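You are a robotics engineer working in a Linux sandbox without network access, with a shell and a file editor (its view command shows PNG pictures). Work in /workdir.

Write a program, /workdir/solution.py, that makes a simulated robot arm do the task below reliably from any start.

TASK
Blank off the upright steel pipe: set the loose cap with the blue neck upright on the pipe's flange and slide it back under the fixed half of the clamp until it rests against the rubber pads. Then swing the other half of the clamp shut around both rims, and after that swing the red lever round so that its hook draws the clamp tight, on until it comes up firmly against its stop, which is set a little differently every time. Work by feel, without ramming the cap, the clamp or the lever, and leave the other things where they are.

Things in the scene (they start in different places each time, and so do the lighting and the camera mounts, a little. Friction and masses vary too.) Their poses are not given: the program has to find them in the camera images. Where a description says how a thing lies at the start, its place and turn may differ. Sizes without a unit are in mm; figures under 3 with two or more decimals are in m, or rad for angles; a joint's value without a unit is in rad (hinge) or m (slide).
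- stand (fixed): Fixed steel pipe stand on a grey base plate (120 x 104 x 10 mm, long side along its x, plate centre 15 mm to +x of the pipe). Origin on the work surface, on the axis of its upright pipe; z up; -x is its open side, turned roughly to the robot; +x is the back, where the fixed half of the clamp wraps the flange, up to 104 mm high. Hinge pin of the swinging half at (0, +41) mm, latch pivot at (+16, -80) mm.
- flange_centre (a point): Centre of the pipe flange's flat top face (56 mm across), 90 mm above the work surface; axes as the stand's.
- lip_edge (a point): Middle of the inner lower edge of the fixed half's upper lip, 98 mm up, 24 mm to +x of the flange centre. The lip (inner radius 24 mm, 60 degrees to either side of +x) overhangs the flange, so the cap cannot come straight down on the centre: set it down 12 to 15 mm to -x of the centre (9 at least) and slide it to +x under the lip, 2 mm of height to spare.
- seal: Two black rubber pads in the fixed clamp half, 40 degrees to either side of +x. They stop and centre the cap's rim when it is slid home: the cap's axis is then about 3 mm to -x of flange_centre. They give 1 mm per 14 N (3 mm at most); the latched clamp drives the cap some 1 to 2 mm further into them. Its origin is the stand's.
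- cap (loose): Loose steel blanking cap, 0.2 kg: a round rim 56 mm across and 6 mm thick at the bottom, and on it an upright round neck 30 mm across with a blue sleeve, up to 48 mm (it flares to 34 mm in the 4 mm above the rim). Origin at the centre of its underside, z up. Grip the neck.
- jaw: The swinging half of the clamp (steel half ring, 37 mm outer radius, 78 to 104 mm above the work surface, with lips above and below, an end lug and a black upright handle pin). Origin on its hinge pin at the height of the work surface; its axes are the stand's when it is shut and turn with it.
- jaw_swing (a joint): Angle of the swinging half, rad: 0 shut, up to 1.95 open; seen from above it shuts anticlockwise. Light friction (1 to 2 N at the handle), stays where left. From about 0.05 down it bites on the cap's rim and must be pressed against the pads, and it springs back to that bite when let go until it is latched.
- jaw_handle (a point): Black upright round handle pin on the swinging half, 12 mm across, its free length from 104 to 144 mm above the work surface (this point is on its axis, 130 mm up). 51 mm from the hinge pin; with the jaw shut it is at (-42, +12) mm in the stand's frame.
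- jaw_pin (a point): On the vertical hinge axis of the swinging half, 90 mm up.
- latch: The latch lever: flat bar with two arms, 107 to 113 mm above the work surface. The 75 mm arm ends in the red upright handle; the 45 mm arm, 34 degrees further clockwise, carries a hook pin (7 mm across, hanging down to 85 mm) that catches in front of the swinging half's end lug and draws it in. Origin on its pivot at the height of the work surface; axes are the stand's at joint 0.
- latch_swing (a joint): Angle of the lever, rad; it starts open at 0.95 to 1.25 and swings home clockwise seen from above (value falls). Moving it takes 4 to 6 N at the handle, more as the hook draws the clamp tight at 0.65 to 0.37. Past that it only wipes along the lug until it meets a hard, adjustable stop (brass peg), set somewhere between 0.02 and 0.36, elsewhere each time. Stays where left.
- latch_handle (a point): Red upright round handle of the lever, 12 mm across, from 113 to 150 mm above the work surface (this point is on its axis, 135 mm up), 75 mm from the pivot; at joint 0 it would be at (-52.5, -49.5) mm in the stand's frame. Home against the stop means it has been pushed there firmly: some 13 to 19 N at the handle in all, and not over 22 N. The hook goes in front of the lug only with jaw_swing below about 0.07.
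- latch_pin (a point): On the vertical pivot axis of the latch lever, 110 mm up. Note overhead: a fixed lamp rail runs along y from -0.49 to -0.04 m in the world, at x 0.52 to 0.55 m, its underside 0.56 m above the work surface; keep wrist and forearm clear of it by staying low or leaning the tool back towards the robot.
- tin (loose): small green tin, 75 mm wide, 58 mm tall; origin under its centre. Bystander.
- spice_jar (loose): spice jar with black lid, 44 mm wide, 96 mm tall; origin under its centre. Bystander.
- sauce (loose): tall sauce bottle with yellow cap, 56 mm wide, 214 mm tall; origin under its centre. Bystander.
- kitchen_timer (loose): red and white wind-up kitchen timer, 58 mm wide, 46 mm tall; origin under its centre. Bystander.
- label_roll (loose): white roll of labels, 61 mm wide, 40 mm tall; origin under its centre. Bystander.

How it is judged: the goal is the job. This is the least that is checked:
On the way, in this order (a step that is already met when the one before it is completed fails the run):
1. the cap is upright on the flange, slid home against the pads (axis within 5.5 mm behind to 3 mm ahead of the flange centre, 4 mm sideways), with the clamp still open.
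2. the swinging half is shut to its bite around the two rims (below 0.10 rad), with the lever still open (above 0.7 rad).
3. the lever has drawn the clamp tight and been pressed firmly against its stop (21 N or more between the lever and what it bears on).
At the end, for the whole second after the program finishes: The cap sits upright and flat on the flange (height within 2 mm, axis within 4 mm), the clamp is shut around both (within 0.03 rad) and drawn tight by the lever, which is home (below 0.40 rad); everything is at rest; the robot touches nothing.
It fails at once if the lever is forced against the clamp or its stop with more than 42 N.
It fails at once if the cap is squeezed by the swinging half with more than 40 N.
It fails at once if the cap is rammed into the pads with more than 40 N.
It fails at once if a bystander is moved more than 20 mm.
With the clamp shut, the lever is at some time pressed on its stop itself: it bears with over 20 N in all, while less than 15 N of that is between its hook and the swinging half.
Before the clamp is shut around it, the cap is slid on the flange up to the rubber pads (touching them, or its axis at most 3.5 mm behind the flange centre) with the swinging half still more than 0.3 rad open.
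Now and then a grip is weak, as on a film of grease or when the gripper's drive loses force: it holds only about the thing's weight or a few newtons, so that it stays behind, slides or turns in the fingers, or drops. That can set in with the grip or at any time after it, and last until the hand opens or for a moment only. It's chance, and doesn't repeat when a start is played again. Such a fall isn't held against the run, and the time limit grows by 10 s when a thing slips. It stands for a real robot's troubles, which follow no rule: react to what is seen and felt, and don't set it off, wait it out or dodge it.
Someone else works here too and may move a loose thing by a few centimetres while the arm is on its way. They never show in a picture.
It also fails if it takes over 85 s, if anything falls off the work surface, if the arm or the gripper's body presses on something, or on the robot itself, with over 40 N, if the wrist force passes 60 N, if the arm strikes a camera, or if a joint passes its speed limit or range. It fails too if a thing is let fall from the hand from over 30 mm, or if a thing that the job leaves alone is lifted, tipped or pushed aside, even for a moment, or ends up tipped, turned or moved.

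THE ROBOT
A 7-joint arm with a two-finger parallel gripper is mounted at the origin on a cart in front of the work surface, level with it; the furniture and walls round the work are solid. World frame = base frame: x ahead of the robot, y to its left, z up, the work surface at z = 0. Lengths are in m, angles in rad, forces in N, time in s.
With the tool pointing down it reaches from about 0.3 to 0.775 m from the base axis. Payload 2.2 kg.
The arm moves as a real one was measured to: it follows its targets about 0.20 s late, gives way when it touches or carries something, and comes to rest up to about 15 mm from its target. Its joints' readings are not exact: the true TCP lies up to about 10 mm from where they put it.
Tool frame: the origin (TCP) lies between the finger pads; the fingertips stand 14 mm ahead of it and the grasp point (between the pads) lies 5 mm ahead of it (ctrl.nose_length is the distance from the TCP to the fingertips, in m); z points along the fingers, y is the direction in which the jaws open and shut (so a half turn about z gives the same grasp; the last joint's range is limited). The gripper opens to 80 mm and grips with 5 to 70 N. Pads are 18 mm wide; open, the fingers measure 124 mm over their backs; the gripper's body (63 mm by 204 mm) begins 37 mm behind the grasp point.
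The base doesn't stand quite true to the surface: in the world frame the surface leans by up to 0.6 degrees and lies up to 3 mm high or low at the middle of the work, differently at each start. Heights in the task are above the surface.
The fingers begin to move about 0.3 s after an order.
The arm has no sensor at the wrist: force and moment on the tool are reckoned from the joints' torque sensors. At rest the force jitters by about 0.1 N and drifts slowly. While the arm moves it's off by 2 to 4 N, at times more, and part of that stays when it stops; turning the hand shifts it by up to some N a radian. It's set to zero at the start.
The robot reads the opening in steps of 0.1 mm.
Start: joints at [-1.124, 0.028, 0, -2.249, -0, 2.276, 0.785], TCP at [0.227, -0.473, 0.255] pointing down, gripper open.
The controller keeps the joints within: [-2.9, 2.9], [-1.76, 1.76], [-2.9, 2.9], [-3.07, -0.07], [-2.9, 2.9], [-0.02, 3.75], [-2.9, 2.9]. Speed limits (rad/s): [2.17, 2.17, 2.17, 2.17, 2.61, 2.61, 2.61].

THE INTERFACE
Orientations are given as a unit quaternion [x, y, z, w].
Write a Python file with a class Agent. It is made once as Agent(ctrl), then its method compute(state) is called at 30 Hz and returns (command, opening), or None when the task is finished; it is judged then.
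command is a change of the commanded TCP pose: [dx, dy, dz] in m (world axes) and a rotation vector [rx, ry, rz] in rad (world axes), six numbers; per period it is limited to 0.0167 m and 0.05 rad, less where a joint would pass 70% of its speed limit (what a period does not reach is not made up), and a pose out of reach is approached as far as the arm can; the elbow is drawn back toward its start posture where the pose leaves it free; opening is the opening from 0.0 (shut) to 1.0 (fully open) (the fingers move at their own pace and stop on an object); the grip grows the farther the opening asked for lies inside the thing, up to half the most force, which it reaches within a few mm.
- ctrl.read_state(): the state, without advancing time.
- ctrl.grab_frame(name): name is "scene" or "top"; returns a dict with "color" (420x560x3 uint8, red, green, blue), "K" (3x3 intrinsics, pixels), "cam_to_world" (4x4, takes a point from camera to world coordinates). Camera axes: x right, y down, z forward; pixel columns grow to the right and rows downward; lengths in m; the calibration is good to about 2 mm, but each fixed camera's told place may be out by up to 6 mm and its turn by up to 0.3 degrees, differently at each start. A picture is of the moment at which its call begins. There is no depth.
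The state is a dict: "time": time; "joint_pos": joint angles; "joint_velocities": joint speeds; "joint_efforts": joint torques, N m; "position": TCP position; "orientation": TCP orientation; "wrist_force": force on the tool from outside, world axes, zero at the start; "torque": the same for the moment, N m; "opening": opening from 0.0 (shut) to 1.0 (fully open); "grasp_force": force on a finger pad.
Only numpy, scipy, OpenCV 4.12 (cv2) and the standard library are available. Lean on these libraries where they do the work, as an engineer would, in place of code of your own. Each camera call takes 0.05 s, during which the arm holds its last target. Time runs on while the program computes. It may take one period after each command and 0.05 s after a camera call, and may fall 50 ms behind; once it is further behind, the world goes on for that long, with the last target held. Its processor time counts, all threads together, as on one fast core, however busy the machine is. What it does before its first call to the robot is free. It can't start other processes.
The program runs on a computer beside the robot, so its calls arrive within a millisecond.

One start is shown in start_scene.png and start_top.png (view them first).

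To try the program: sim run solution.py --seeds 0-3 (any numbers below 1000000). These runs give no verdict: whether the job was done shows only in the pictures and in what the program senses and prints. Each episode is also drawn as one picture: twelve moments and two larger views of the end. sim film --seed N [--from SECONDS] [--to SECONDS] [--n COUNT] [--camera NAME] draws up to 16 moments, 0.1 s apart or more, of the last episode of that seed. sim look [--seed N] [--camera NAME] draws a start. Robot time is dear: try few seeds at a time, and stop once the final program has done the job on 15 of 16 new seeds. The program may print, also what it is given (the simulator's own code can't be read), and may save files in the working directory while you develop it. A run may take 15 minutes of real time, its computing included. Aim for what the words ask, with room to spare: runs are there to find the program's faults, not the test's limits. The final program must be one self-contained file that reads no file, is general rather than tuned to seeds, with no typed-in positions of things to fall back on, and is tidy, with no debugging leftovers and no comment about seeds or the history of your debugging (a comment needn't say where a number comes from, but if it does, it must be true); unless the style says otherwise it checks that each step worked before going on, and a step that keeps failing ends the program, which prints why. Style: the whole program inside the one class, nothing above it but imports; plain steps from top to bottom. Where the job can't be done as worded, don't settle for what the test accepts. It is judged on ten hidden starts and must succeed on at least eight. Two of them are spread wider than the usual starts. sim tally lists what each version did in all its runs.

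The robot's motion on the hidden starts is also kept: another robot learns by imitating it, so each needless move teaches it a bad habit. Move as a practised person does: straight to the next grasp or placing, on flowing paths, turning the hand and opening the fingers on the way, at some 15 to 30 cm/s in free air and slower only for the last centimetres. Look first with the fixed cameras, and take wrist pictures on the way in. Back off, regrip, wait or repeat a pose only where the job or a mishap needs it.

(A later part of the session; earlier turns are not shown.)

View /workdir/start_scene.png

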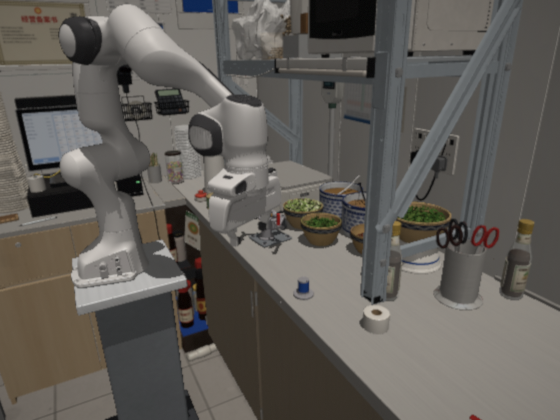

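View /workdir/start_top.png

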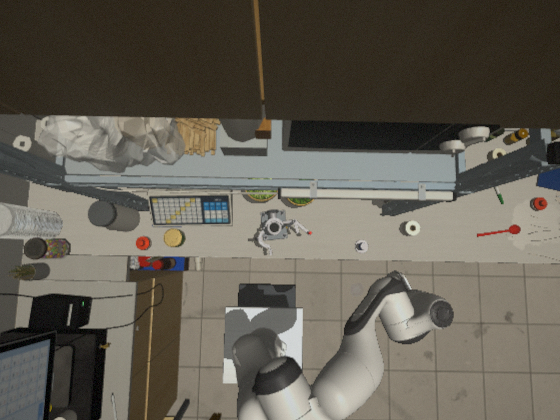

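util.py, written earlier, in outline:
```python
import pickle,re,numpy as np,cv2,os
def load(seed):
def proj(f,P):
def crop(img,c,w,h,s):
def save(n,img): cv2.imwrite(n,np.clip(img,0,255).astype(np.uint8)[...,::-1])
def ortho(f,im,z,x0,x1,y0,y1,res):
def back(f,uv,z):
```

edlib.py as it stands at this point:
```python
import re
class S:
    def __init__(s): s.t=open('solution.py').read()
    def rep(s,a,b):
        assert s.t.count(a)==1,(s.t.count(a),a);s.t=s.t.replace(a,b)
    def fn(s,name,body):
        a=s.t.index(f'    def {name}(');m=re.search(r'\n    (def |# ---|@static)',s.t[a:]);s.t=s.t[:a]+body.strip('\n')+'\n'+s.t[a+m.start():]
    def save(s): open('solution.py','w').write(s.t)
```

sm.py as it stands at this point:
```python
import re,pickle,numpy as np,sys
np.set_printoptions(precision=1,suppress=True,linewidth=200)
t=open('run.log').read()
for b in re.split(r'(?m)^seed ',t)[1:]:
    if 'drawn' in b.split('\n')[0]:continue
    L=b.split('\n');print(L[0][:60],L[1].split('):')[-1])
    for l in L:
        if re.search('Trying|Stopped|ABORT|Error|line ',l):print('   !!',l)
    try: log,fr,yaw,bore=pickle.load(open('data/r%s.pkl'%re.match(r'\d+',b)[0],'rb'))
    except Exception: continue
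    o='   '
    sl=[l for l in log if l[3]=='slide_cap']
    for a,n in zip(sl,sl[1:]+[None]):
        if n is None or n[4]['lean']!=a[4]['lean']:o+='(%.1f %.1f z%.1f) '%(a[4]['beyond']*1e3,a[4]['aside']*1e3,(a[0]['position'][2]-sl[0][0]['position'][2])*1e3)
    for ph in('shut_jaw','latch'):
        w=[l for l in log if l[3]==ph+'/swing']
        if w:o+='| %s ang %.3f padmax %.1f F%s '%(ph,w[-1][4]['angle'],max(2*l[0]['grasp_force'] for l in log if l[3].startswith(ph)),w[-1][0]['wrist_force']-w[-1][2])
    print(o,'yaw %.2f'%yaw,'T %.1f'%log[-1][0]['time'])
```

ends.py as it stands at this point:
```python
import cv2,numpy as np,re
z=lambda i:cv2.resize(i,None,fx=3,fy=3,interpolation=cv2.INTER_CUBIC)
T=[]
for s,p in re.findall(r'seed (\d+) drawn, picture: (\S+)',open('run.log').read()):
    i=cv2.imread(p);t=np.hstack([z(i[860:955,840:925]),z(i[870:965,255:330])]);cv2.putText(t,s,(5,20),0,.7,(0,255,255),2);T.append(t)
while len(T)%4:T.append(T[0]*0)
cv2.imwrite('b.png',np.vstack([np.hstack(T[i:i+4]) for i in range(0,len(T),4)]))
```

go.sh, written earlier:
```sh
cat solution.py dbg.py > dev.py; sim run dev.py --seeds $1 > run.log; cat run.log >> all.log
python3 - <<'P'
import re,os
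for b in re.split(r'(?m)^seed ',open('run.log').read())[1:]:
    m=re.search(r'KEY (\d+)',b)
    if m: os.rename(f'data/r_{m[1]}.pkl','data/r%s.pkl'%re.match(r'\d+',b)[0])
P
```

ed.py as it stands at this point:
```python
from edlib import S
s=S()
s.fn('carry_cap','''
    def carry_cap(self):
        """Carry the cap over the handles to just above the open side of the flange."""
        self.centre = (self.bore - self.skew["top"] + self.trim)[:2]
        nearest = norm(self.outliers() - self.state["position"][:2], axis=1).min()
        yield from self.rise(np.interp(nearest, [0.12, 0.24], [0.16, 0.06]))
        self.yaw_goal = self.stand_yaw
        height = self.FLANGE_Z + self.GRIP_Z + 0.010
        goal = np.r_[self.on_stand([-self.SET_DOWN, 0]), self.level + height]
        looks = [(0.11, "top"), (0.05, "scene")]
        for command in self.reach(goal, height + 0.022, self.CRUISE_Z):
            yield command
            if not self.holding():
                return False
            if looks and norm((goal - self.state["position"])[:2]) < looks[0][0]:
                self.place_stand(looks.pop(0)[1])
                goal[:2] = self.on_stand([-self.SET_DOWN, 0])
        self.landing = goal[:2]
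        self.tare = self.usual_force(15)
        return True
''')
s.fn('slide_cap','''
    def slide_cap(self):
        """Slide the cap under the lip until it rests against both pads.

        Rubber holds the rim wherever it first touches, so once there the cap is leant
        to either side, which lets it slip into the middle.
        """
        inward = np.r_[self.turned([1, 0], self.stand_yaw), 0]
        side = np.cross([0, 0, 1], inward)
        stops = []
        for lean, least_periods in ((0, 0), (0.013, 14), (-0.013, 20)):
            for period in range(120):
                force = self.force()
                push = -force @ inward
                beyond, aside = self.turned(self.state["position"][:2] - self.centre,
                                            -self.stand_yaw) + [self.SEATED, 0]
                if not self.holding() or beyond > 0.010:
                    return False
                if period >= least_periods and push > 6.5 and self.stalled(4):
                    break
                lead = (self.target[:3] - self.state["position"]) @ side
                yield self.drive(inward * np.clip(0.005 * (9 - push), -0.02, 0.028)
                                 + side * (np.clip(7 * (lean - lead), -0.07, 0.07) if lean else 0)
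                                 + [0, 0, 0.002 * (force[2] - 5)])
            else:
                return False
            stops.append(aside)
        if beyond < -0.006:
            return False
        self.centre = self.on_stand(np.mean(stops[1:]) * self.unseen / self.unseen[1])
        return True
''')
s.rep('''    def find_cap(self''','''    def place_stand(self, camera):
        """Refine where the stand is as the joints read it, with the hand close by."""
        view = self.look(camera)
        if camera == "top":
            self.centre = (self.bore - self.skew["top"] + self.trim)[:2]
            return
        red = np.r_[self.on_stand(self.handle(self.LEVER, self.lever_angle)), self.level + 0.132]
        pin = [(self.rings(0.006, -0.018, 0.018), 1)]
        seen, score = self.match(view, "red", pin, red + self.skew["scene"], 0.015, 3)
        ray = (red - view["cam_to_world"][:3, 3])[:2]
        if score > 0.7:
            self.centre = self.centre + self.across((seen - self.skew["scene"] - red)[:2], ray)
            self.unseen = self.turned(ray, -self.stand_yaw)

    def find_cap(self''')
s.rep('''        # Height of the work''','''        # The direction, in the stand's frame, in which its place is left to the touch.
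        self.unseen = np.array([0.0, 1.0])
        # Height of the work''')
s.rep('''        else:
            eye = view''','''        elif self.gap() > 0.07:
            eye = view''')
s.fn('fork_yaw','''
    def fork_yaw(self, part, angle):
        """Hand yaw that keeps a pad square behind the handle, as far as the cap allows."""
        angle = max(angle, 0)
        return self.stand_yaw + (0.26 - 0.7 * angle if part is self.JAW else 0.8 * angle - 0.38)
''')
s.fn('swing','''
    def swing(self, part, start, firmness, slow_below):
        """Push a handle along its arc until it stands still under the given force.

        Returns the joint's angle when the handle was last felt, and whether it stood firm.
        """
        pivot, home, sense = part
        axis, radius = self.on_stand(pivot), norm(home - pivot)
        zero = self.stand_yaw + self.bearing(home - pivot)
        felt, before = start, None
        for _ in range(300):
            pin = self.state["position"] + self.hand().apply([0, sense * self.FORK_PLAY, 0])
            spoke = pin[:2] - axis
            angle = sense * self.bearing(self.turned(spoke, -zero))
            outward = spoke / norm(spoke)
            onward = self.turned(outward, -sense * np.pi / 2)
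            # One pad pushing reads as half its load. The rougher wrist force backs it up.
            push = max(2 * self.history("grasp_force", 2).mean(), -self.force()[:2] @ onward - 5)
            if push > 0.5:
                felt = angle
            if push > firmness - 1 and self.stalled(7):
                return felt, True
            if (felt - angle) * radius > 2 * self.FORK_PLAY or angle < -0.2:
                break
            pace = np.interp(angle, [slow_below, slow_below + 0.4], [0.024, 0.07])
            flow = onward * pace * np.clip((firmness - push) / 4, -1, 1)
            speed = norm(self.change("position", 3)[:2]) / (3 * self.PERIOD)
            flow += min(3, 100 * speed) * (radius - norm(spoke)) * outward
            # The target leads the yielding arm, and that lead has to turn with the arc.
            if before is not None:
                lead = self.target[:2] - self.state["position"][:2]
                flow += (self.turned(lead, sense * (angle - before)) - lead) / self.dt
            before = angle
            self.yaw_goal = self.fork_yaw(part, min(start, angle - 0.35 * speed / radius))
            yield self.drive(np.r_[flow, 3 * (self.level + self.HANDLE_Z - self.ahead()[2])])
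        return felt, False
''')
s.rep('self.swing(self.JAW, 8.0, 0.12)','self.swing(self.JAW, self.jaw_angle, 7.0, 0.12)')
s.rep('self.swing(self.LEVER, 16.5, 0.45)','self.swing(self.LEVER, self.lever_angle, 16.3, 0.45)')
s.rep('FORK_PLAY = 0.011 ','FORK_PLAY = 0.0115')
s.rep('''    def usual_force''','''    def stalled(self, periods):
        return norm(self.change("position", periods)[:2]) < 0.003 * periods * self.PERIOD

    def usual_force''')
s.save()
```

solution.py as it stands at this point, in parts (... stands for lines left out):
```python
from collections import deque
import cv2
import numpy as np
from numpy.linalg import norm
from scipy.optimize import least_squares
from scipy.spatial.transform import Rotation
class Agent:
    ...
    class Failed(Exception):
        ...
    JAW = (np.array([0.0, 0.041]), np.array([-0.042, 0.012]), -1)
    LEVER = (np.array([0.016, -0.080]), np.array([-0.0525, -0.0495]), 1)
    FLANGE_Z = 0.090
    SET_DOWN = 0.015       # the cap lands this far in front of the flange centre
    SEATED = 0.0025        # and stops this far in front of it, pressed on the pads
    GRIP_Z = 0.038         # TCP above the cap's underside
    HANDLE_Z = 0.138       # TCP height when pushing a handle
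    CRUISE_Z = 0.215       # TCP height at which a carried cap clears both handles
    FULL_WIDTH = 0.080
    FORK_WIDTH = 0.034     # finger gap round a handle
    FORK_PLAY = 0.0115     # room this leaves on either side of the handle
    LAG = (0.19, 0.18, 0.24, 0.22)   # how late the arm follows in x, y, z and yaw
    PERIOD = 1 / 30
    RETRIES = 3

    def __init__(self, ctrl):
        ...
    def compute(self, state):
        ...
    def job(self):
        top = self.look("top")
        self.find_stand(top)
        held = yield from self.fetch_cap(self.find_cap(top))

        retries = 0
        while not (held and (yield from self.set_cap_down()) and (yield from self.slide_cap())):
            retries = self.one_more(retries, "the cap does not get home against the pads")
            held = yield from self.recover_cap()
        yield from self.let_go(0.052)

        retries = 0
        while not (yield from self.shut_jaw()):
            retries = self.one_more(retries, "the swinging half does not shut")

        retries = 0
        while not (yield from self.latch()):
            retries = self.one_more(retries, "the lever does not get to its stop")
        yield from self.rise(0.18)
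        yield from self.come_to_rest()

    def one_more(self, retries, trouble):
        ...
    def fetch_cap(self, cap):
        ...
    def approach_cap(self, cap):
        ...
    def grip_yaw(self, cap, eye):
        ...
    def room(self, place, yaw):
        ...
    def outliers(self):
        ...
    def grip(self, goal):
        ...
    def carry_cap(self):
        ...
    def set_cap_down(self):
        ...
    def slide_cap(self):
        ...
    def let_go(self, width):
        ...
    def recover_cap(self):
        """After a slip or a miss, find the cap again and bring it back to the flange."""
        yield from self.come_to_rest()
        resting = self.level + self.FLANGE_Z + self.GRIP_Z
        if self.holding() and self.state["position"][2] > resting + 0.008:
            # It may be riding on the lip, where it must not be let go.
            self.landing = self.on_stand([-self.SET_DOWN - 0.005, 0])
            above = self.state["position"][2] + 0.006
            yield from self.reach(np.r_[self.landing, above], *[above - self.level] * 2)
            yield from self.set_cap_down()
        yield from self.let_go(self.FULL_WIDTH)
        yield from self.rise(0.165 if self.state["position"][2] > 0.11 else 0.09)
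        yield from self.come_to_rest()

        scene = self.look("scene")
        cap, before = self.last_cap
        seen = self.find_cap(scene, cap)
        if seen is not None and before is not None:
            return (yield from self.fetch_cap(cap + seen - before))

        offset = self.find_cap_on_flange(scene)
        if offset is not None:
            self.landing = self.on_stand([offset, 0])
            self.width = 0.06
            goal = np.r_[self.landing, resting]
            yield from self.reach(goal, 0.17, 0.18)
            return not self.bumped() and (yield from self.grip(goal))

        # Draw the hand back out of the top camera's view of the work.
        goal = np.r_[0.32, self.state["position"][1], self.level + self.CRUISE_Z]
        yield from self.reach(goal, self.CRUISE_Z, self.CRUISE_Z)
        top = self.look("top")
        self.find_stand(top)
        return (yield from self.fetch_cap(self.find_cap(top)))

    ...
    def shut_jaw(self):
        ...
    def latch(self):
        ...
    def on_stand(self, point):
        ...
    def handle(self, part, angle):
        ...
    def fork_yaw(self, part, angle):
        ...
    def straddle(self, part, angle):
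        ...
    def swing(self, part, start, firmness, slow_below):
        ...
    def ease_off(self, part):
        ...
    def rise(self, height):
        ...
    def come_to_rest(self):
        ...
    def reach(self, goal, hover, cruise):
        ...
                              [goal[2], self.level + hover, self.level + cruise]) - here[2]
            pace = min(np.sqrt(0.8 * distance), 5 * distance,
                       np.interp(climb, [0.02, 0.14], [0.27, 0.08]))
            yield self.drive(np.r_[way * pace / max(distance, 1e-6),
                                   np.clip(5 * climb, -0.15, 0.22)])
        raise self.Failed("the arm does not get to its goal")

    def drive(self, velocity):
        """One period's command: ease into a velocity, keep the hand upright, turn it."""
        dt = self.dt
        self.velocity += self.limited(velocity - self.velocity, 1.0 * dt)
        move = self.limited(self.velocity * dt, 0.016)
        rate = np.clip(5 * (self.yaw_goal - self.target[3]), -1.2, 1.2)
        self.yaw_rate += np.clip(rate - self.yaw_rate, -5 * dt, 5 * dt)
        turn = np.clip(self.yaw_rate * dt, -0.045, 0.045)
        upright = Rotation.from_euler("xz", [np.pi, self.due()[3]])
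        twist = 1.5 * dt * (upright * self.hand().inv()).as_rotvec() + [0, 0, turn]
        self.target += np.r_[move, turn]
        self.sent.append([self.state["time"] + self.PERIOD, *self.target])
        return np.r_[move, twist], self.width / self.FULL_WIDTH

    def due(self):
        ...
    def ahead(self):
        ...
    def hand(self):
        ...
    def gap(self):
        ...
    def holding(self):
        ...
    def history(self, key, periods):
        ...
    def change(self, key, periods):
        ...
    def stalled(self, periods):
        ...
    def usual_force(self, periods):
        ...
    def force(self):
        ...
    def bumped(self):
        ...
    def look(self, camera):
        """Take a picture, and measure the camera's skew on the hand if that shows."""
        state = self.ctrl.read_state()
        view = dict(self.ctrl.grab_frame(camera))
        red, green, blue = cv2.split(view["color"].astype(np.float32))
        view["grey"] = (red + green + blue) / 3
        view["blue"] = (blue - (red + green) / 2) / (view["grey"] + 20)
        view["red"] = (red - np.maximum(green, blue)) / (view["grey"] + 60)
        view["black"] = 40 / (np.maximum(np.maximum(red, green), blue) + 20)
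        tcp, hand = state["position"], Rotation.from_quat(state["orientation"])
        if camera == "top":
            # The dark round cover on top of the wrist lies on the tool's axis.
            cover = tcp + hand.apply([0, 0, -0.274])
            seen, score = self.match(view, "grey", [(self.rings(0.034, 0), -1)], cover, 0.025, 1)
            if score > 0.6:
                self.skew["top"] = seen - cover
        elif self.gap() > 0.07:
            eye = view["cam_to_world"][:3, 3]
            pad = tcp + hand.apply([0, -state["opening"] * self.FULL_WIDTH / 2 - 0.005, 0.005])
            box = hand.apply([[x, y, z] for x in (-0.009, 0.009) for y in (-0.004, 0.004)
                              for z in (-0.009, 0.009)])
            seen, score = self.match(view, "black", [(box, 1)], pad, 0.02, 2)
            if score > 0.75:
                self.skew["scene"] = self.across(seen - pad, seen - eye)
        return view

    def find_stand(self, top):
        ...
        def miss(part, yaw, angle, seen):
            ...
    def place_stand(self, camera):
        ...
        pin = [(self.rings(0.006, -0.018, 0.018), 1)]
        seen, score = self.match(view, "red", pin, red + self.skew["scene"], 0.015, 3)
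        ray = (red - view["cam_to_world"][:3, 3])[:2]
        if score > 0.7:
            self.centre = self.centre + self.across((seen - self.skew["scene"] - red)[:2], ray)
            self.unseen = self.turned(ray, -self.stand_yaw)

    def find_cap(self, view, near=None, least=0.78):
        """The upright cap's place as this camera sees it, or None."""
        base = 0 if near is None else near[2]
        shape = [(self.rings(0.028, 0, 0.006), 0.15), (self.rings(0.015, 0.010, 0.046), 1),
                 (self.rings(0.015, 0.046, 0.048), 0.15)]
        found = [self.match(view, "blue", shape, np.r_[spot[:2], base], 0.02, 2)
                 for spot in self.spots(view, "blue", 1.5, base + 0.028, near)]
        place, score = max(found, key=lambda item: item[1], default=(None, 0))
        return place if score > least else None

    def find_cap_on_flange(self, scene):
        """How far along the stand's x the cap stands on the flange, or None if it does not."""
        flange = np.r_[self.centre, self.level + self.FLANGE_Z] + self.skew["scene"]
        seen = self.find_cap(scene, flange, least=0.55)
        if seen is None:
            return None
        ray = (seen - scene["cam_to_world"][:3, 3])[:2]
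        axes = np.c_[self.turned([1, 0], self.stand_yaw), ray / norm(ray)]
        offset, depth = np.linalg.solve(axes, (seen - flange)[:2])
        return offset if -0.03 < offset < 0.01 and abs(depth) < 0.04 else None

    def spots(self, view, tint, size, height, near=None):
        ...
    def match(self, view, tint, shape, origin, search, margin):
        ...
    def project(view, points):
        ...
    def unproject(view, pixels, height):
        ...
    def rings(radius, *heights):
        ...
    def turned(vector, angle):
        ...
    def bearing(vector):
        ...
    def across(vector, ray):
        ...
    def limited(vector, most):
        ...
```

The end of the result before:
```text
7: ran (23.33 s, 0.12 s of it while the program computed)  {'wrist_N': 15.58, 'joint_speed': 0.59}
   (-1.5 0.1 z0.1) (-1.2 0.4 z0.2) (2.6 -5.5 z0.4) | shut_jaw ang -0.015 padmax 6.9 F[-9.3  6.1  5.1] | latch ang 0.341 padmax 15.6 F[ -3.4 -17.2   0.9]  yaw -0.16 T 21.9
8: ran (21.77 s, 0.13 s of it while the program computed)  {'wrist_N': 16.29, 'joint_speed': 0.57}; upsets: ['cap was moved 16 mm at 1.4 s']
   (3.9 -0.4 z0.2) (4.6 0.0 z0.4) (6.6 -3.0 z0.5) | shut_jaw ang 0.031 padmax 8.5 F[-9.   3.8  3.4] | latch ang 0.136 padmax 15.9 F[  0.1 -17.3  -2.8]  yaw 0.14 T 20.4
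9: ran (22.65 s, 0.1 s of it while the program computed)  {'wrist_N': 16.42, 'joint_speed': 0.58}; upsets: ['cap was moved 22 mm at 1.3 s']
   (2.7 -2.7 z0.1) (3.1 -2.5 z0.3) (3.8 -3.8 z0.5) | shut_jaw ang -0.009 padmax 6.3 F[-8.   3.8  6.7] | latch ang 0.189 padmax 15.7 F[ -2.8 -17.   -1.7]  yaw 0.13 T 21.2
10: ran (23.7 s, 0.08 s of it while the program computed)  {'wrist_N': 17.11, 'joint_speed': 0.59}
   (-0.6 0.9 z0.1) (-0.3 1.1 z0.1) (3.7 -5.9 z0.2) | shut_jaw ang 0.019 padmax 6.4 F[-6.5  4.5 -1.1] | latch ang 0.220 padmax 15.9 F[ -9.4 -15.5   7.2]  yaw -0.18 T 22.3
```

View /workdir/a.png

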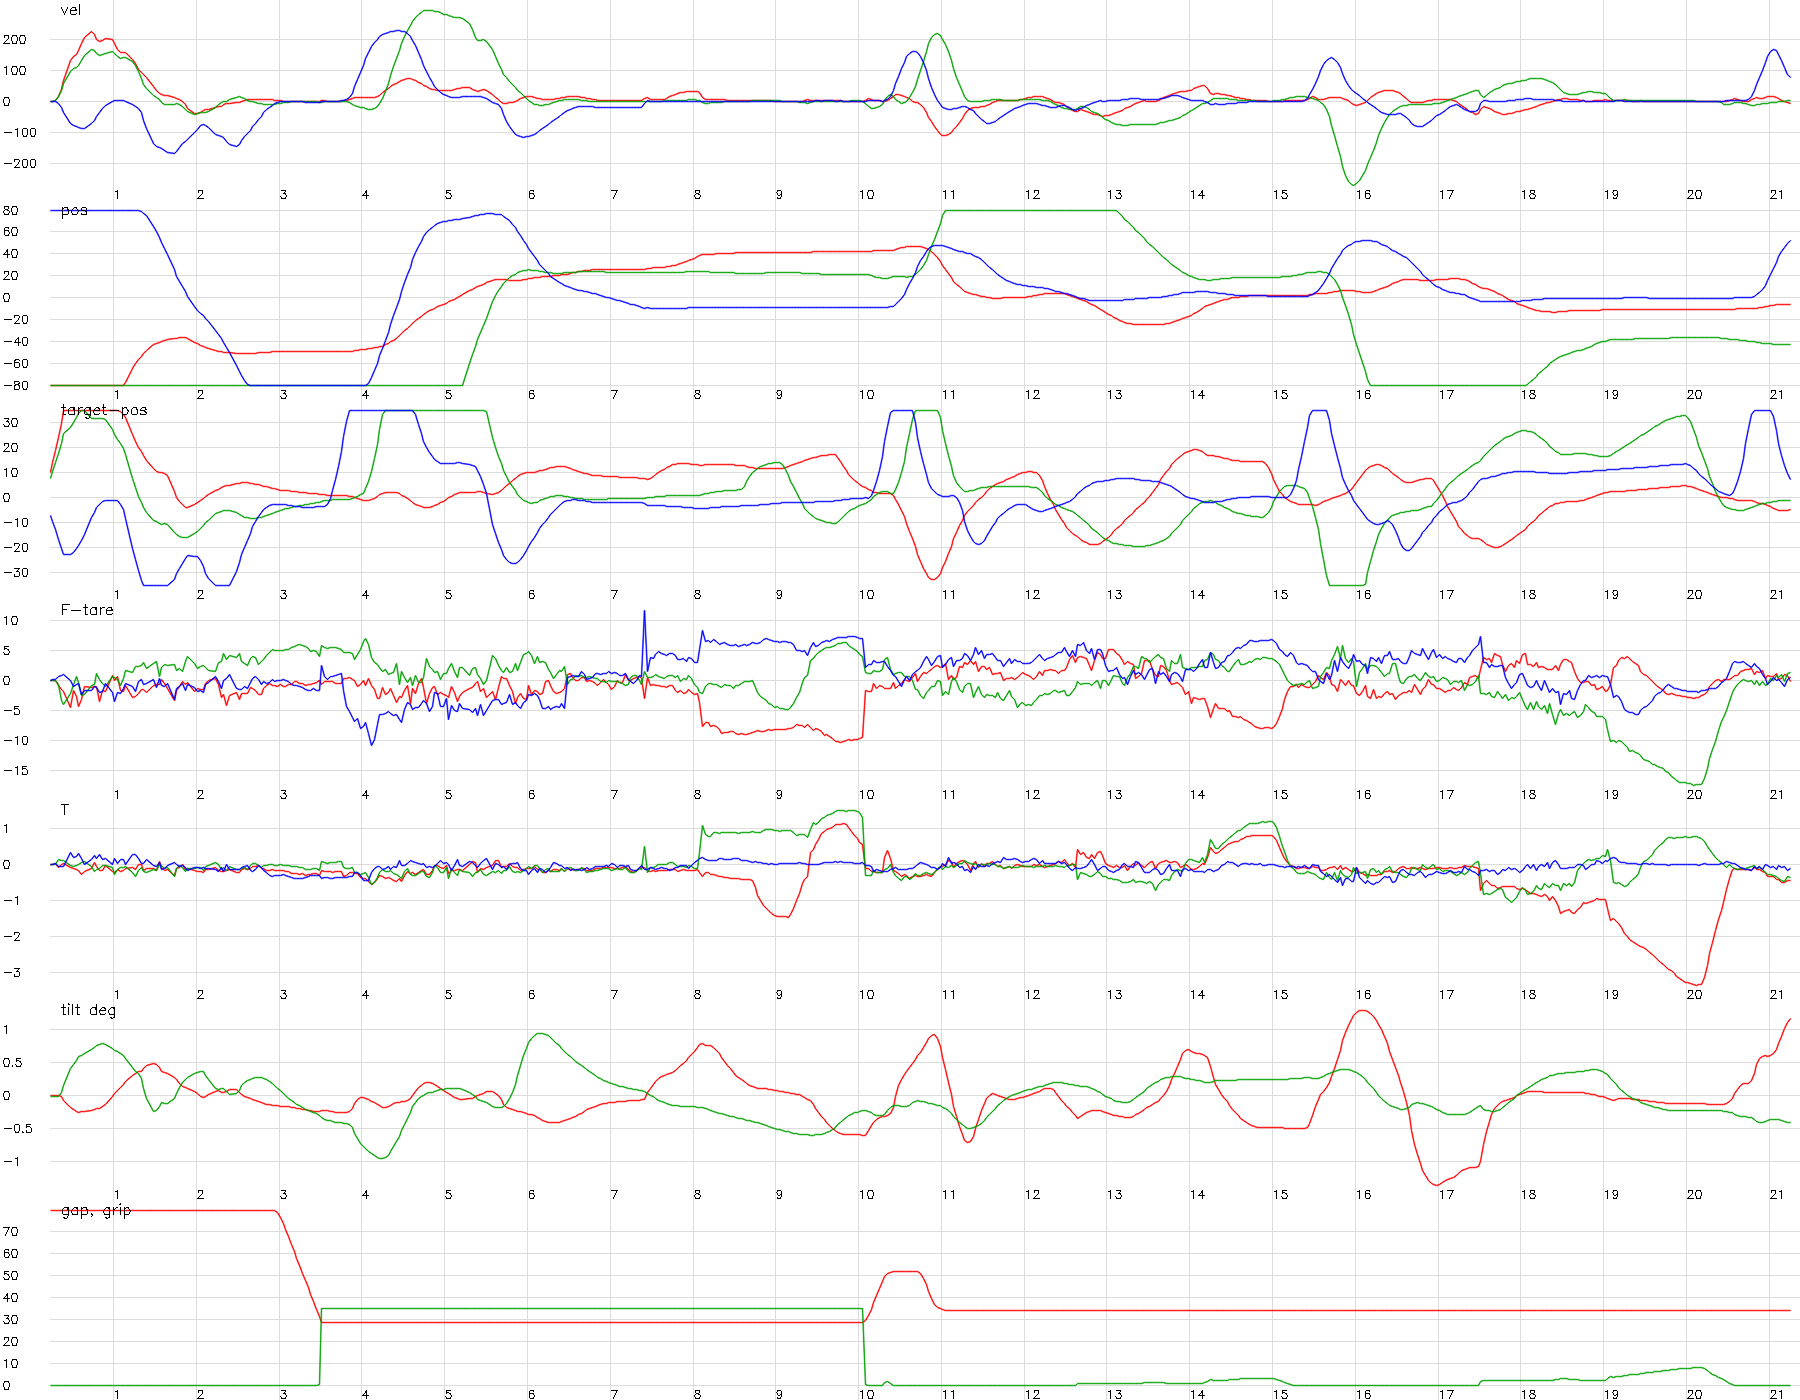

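```bash
cd /workdir; grep -E "set_cap_down|let_go|/grip|cap/rise" run.log; cat > chk.py <<'E'
from util import *
import sys
from solution import Agent
from scipy.spatial.transform import Rotation as R
np.set_printoptions(precision=1,suppress=True,linewidth=200)
T=[]
for k in map(int,sys.argv[1:]):
    log,fr,yaw,bore=pickle.load(open(f'data/r{k}.pkl','rb'))
    class C:
        i=0
        read_state=lambda s:fr[s.i][1]
        grab_frame=lambda s,n:fr[s.i][2]
    a=Agent(C());a.find_stand(a.look('top'));h=a.turned(a.handle(a.LEVER,a.lever_angle),a.stand_yaw)
    a.ctrl.i=-5;a.look('scene');sk=a.skew['scene'].copy();a.state=fr[-3][1]
    a.ctrl.i=-3;v=a.look('scene');eye=v['cam_to_world'][:3,3];red0=np.r_[a.centre+h,.132]
    red,s=a.match(v,'red',[(a.rings(.006,-.018,.018),1)],red0,.025,3)
    N=lambda p:(lambda r:np.array([r[1],-r[0],0])/np.hypot(*r[:2]))(p-eye)
    st=fr[-3][1];M=R.from_quat(st['orientation']).as_matrix();p=st['position']+sk;c=proj(v,p-[0,0,.04])[0];w=48;z=10;im=crop(v['color'],c,w,w,z)
    for rr,d in((.028,.038),(.015,.025),(.015,-.01)):
        q=(proj(v,p+a.rings(rr,d)@M.T)-c+w/2)*z;cv2.polylines(im,[q.astype(np.int32)],True,(0,255,0))
    a.ctrl.i=-2;v=a.look('scene');c,s2=a.match(v,'blue',[(a.rings(0.015, 0.010, 0.046), 1),(a.rings(0.015, 0.046, 0.048), 0.15)],bore,.025,2)
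    print(k,'red lat %.1f (%.2f) cap lat %.1f (%.2f) skew %.1f'%((red-red0)@N(red)*1e3,s,(c-bore)@N(c)*1e3,s2,sk@N(c)*1e3))
    T.append(np.vstack([im,crop(v['color'],proj(v,c+[0,0,.03])[0],w,w,z)]))
save('b.png',np.hstack(T[:4]))
E
python3 chk.py 7 8 9 10
```

View /workdir/b.png

```text
    4.6 fetch_cap/grip [411.1 272.3  59.1] gap 80.0 g 0 F [-3.3  2.8  2.2] trim [4.8 0.9 6.7] ctr [465.6 -21.3] 
    5.6 fetch_cap/carry_cap/rise [416.7 272.7  45.6] gap 28.4 g 35 F [-5.4  0.8  6. ] trim [4.8 0.9 6.7] ctr [471.1 -20.4] 
    8.1 set_cap_down [452.7 -18.2 159. ] gap 28.4 g 35 F [ 0.2 -0.8 -1.6] trim [4.8 0.9 6.7] ctr [471.1 -21. ] 
    11.0 let_go [470.3 -26.5 134.5] gap 28.4 g 35 F [-6.1  7.8  6.8] trim [4.8 0.9 6.7] ctr [470.  -23.4] 
    2.6 fetch_cap/grip [ 424.1 -370.8   55.1] gap 80.0 g 0 F [5.6 0.8 1.3] trim [ 6.7 -1.8  3.2] ctr [472.5  47.5] 
    3.5 fetch_cap/carry_cap/rise [ 427.2 -373.4   42.7] gap 28.4 g 35 F [5.6 1.3 3.2] trim [ 6.7 -1.8  3.2] ctr [480.1  49.1] 
    6.6 set_cap_down [459.4  46.2 148.7] gap 28.4 g 35 F [-0.3 -1.2 -0.2] trim [ 6.7 -1.8  3.2] ctr [478.1  49.5] 
    9.5 let_go [482.6  47.1 132. ] gap 28.4 g 35 F [-10.9   7.5   6.1] trim [ 6.7 -1.8  3.2] ctr [477.3  47.9] 
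    2.6 fetch_cap/grip [ 389.2 -355.1   56.8] gap 80.0 g 0 F [-1.9  2.9 -1. ] trim [ 5.5 -1.3  2.4] ctr [482.1 -36.9] 
    3.6 fetch_cap/carry_cap/rise [ 391.  -359.1   41.8] gap 28.4 g 35 F [-0.4  5.5  1.1] trim [ 5.5 -1.3  2.4] ctr [481.5 -40.1] 
    6.5 set_cap_down [461.9 -40.4 149.4] gap 28.4 g 35 F [ 0.5 -0.5  0.2] trim [ 5.5 -1.3  2.4] ctr [480.7 -38.2] 
    9.8 let_go [482.5 -41.9 130.3] gap 28.4 g 35 F [-10.    5.9   7. ] trim [ 5.5 -1.3  2.4] ctr [478.9 -41.6] 
    4.9 fetch_cap/grip [434.2 339.3  58.5] gap 80.0 g 0 F [-0.9 -2.5  1.2] trim [ 9.9 -0.4  7.7] ctr [488.8  26.9] 
    5.8 fetch_cap/carry_cap/rise [434.9 339.   45.5] gap 28.4 g 35 F [-2.2 -3.8  6. ] trim [ 9.9 -0.4  7.7] ctr [495.8  23.6] 
    8.4 set_cap_down [477.2  28.2 157.8] gap 28.4 g 35 F [0.5 0.2 0.8] trim [ 9.9 -0.4  7.7] ctr [495.9  25.7] 
    11.7 let_go [496.   19.7 134.5] gap 28.4 g 35 F [-5.7  5.5  7.2] trim [ 9.9 -0.4  7.7] ctr [494.8  23.5] 
7 red lat -3.1 (0.95) cap lat -3.6 (0.73) skew -7.2
8 red lat 2.5 (0.97) cap lat 25.3 (0.53) skew -2.1
9 red lat -9.9 (0.93) cap lat -5.8 (0.71) skew -9.4
10 red lat 3.2 (0.97) cap lat 1.8 (0.61) skew -4.1
```

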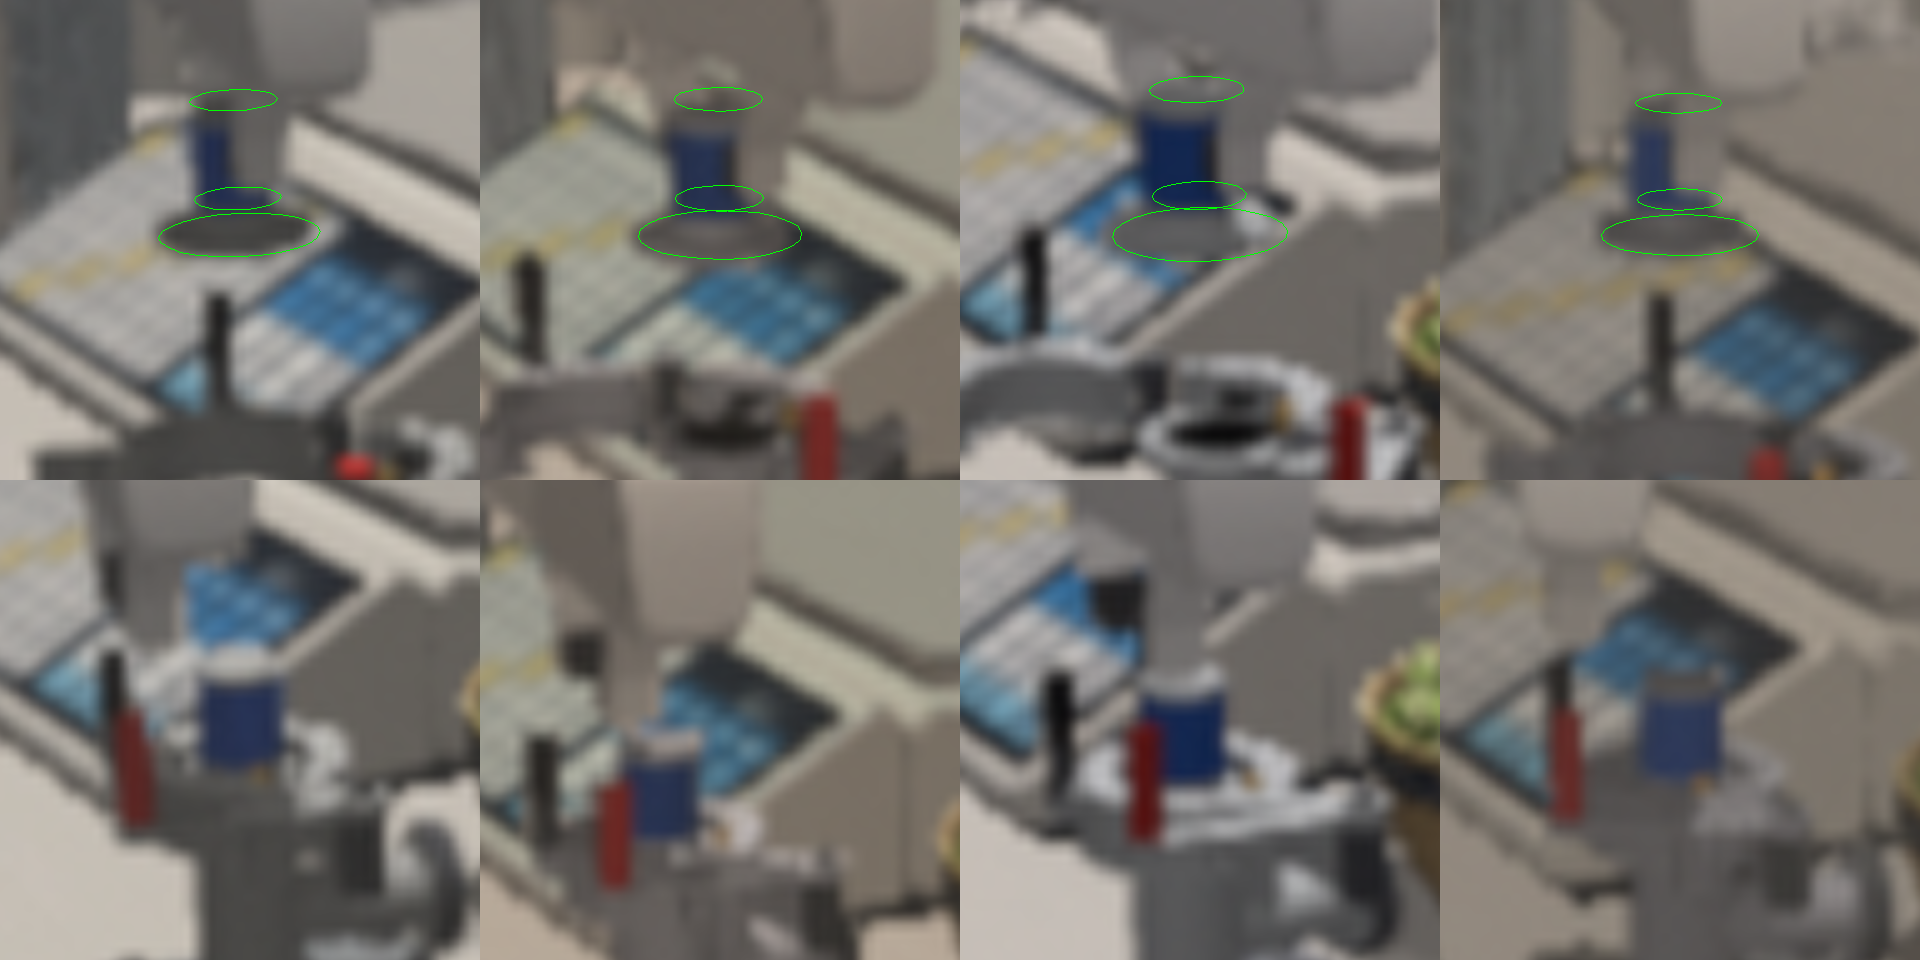

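```bash
cd /workdir; cat > ed.py <<'E'
from edlib import S
s=S()
s.rep('''        stops = []
''','''        slack = self.target[:3] - self.state["position"]
''')
s.rep('''            stops.append(aside)
''','')
s.rep('beyond > 0.010','beyond > 0.013')
s.rep('lead = (self.target[:3] - self.state["position"]) @ side','lead = (self.target[:3] - self.state["position"] - slack) @ side')
s.rep('+ [0, 0, 0.002 * (force[2] - 5)])','+ [0, 0, 0.002 * (force[2] - 5)], righting=not lean)')
s.rep('''        self.centre = self.on_stand(np.mean(stops[1:]) * self.unseen / self.unseen[1])
''','''        # Sideways the touch is exact; lengthwise the neck may have shifted in the fingers.
        shift = aside * self.unseen / self.unseen[1]
        shift[0] += np.clip(0.4 * (beyond - shift[0]), -0.0025, 0.0025)
        self.centre = self.on_stand(shift)
''')
s.rep('self.let_go(0.052)','self.let_go()')
s.rep('''self.let_go(self.FULL_WIDTH)
        yield from self.rise(0.165 if self.state["position"][2] > 0.11 else 0.09)
''','''self.let_go()
        yield from self.rise(0.165 if self.state["position"][2] > 0.11 else 0.09)
        self.width = self.FULL_WIDTH
''')
s.rep('self.width = 0.06\n','self.width = self.LOOSE_WIDTH\n')
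s.rep('''    FORK_WIDTH =''','''    LOOSE_WIDTH = 0.044    # finger gap that frees the neck yet misses the lever's stop
    FORK_WIDTH =''')
s.fn('let_go','''
    def let_go(self):
        """Open the fingers while taking the strain out of the arm."""
        self.width = self.LOOSE_WIDTH
        for _ in range(60):
            yield self.drive(6 * (self.state["position"] - self.target[:3]), righting=False)
            if self.gap() > 0.033:
                return
        raise self.Failed("the fingers do not open")
''')
s.rep('def drive(self, velocity):','def drive(self, velocity, righting=True):')
s.rep('twist = 1.5 * dt *','twist = 1.5 * dt * righting *')
s.rep('''        view["red"] =''','''        view["navy"] = np.minimum(blue - red, blue + red - 2 * green).clip(0) / (view["grey"] + 20)
        view["red"] =''')
s.rep('near=None, least=0.78','near=None, tint="blue", least=0.78')
s.rep('match(view, "blue"','match(view, tint');s.rep('spots(view, "blue"','spots(view, tint')
s.rep('flange, least=0.55','flange, "navy", 0.55')
s.save()
E
python3 ed.py; sh go.sh 20-31; python3 sm.py; python3 ends.py
```

View /workdir/b.png

```text
20: ran (22.18 s, 0.1 s of it while the program computed)  {'wrist_N': 15.84, 'joint_speed': 0.57}; upsets: ['cap was moved 26 mm at 0.7 s']
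   (1.0 -0.8 z0.1) (1.5 -0.4 z0.3) (2.5 -2.2 z0.4) | shut_jaw ang 0.026 padmax 11.7 F[-13.1  -5.3   4.3] | latch ang 0.077 padmax 15.9 F[ -3.2 -13.    0.2]  yaw 0.01 T 20.8
21: ran (22.22 s, 0.1 s of it while the program computed)  {'wrist_N': 15.83, 'joint_speed': 0.57}
   (6.0 0.3 z-0.5) (6.9 0.6 z-0.3) (11.7 -5.5 z-0.2) | shut_jaw ang 0.078 padmax 6.6 F[-2.9  6.7  2.1] | latch ang 0.202 padmax 15.9 F[ -5.2 -14.1   2.5]  yaw -0.22 T 20.8
22: ran (23.03 s, 0.15 s of it while the program computed)  {'wrist_N': 16.78, 'joint_speed': 0.57}
   (3.8 -0.1 z0.1) (4.0 0.5 z0.2) (4.3 -0.2 z0.3) | shut_jaw ang 0.049 padmax 6.9 F[-9.9  2.4  4. ] | latch ang 0.180 padmax 15.9 F[ -3.2 -17.1  -5. ]  yaw 0.06 T 21.6
23: ran (24.39 s, 0.11 s of it while the program computed)  {'wrist_N': 17.86, 'joint_speed': 0.55}; upsets: ['cap was moved 27 mm at 3.0 s']
   (-0.9 0.4 z0.3) (-0.2 0.7 z0.4) (5.1 -5.7 z0.7) | shut_jaw ang 0.059 padmax 10.8 F[ 0.6  4.9 -5.6] | latch ang 0.097 padmax 15.7 F[-13.1 -12.7   6.6]  yaw -0.22 T 23.0
24: ran (25.43 s, 0.12 s of it while the program computed)  {'wrist_N': 16.16, 'joint_speed': 0.59}; upsets: ['cap was moved 35 mm at 3.0 s']
   (0.1 -0.3 z0.2) (0.4 0.1 z0.2) (3.5 -4.7 z0.5) | shut_jaw ang 0.054 padmax 7.0 F[-7.7  4.   4.7] | latch ang 0.032 padmax 16.0 F[ -8.  -11.9   1.2]  yaw -0.01 T 24.0
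25: ran (24.02 s, 0.1 s of it while the program computed)  {'wrist_N': 16.58, 'joint_speed': 0.58}
   (-1.0 -0.5 z0.0) (-0.7 -0.2 z0.1) (2.7 -5.5 z0.4) | shut_jaw ang 0.073 padmax 7.9 F[-10.9   2.3   6. ] | latch ang 0.010 padmax 15.8 F[ -6.4 -16.8  -3.8]  yaw -0.08 T 22.6
26: ran (28.01 s, 0.11 s of it while the program computed)  {'wrist_N': 16.32, 'joint_speed': 0.55}
   !!     Trying again: the cap does not get home against the pads
   (5.2 -0.7 z-0.3) (6.0 -0.2 z0.1) (8.0 -2.9 z0.3) | shut_jaw ang 0.064 padmax 6.7 F[-9.8  3.9  4.1] | latch ang 0.082 padmax 15.8 F[ -4.1 -18.   -1.6]  yaw 0.10 T 26.6
27: ran (23.57 s, 0.11 s of it while the program computed)  {'wrist_N': 15.78, 'joint_speed': 0.59}; upsets: ['cap was moved 32 mm at 2.6 s']
   (-0.8 -0.4 z0.2) (-0.2 -0.1 z0.3) (1.5 -3.4 z0.4) | shut_jaw ang 0.061 padmax 7.1 F[-8.8  6.1  3.6] | latch ang 0.284 padmax 15.8 F[ -2.2 -17.3  -0.9]  yaw -0.10 T 22.2
28: ran (24.07 s, 0.12 s of it while the program computed)  {'wrist_N': 19.38, 'joint_speed': 0.59}
   (-1.6 0.9 z0.2) (-1.1 1.2 z0.4) (3.5 -5.3 z0.6) | shut_jaw ang 0.058 padmax 7.8 F[ 1.3  6.  -1. ] | latch ang 0.089 padmax 15.7 F[-14.5 -12.6  10.2]  yaw -0.24 T 22.7
29: ran (24.61 s, 0.09 s of it while the program computed)  {'wrist_N': 16.06, 'joint_speed': 0.61}
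   (1.9 0.2 z0.2) (2.8 0.6 z0.5) (3.6 -0.6 z1.1) | shut_jaw ang 0.059 padmax 6.9 F[-7.6  4.3  5.9] | latch ang 0.181 padmax 15.9 F[ -4.1 -17.   -4.4]  yaw -0.12 T 23.2
30: ran (21.66 s, 0.07 s of it while the program computed)  {'wrist_N': 16.9, 'joint_speed': 0.54}
   (0.2 -1.1 z0.1) (0.8 -0.6 z0.2) (1.2 -1.6 z0.4) | shut_jaw ang 0.112 padmax 7.2 F[-9.   4.1  4. ] | latch ang 0.294 padmax 15.8 F[ -6.  -17.9  -3.5]  yaw 0.06 T 20.3
31: ran (24.82 s, 0.11 s of it while the program computed)  {'wrist_N': 15.85, 'joint_speed': 0.6}; upsets: ['cap was moved 18 mm at 2.7 s']
   (-1.4 -0.2 z0.2) (-1.2 0.1 z0.2) (0.3 -2.8 z0.4) | shut_jaw ang 0.052 padmax 6.8 F[-8.6  3.   5.7] | latch ang 0.057 padmax 15.8 F[ -8.7 -14.    2.3]  yaw -0.03 T 23.4
```

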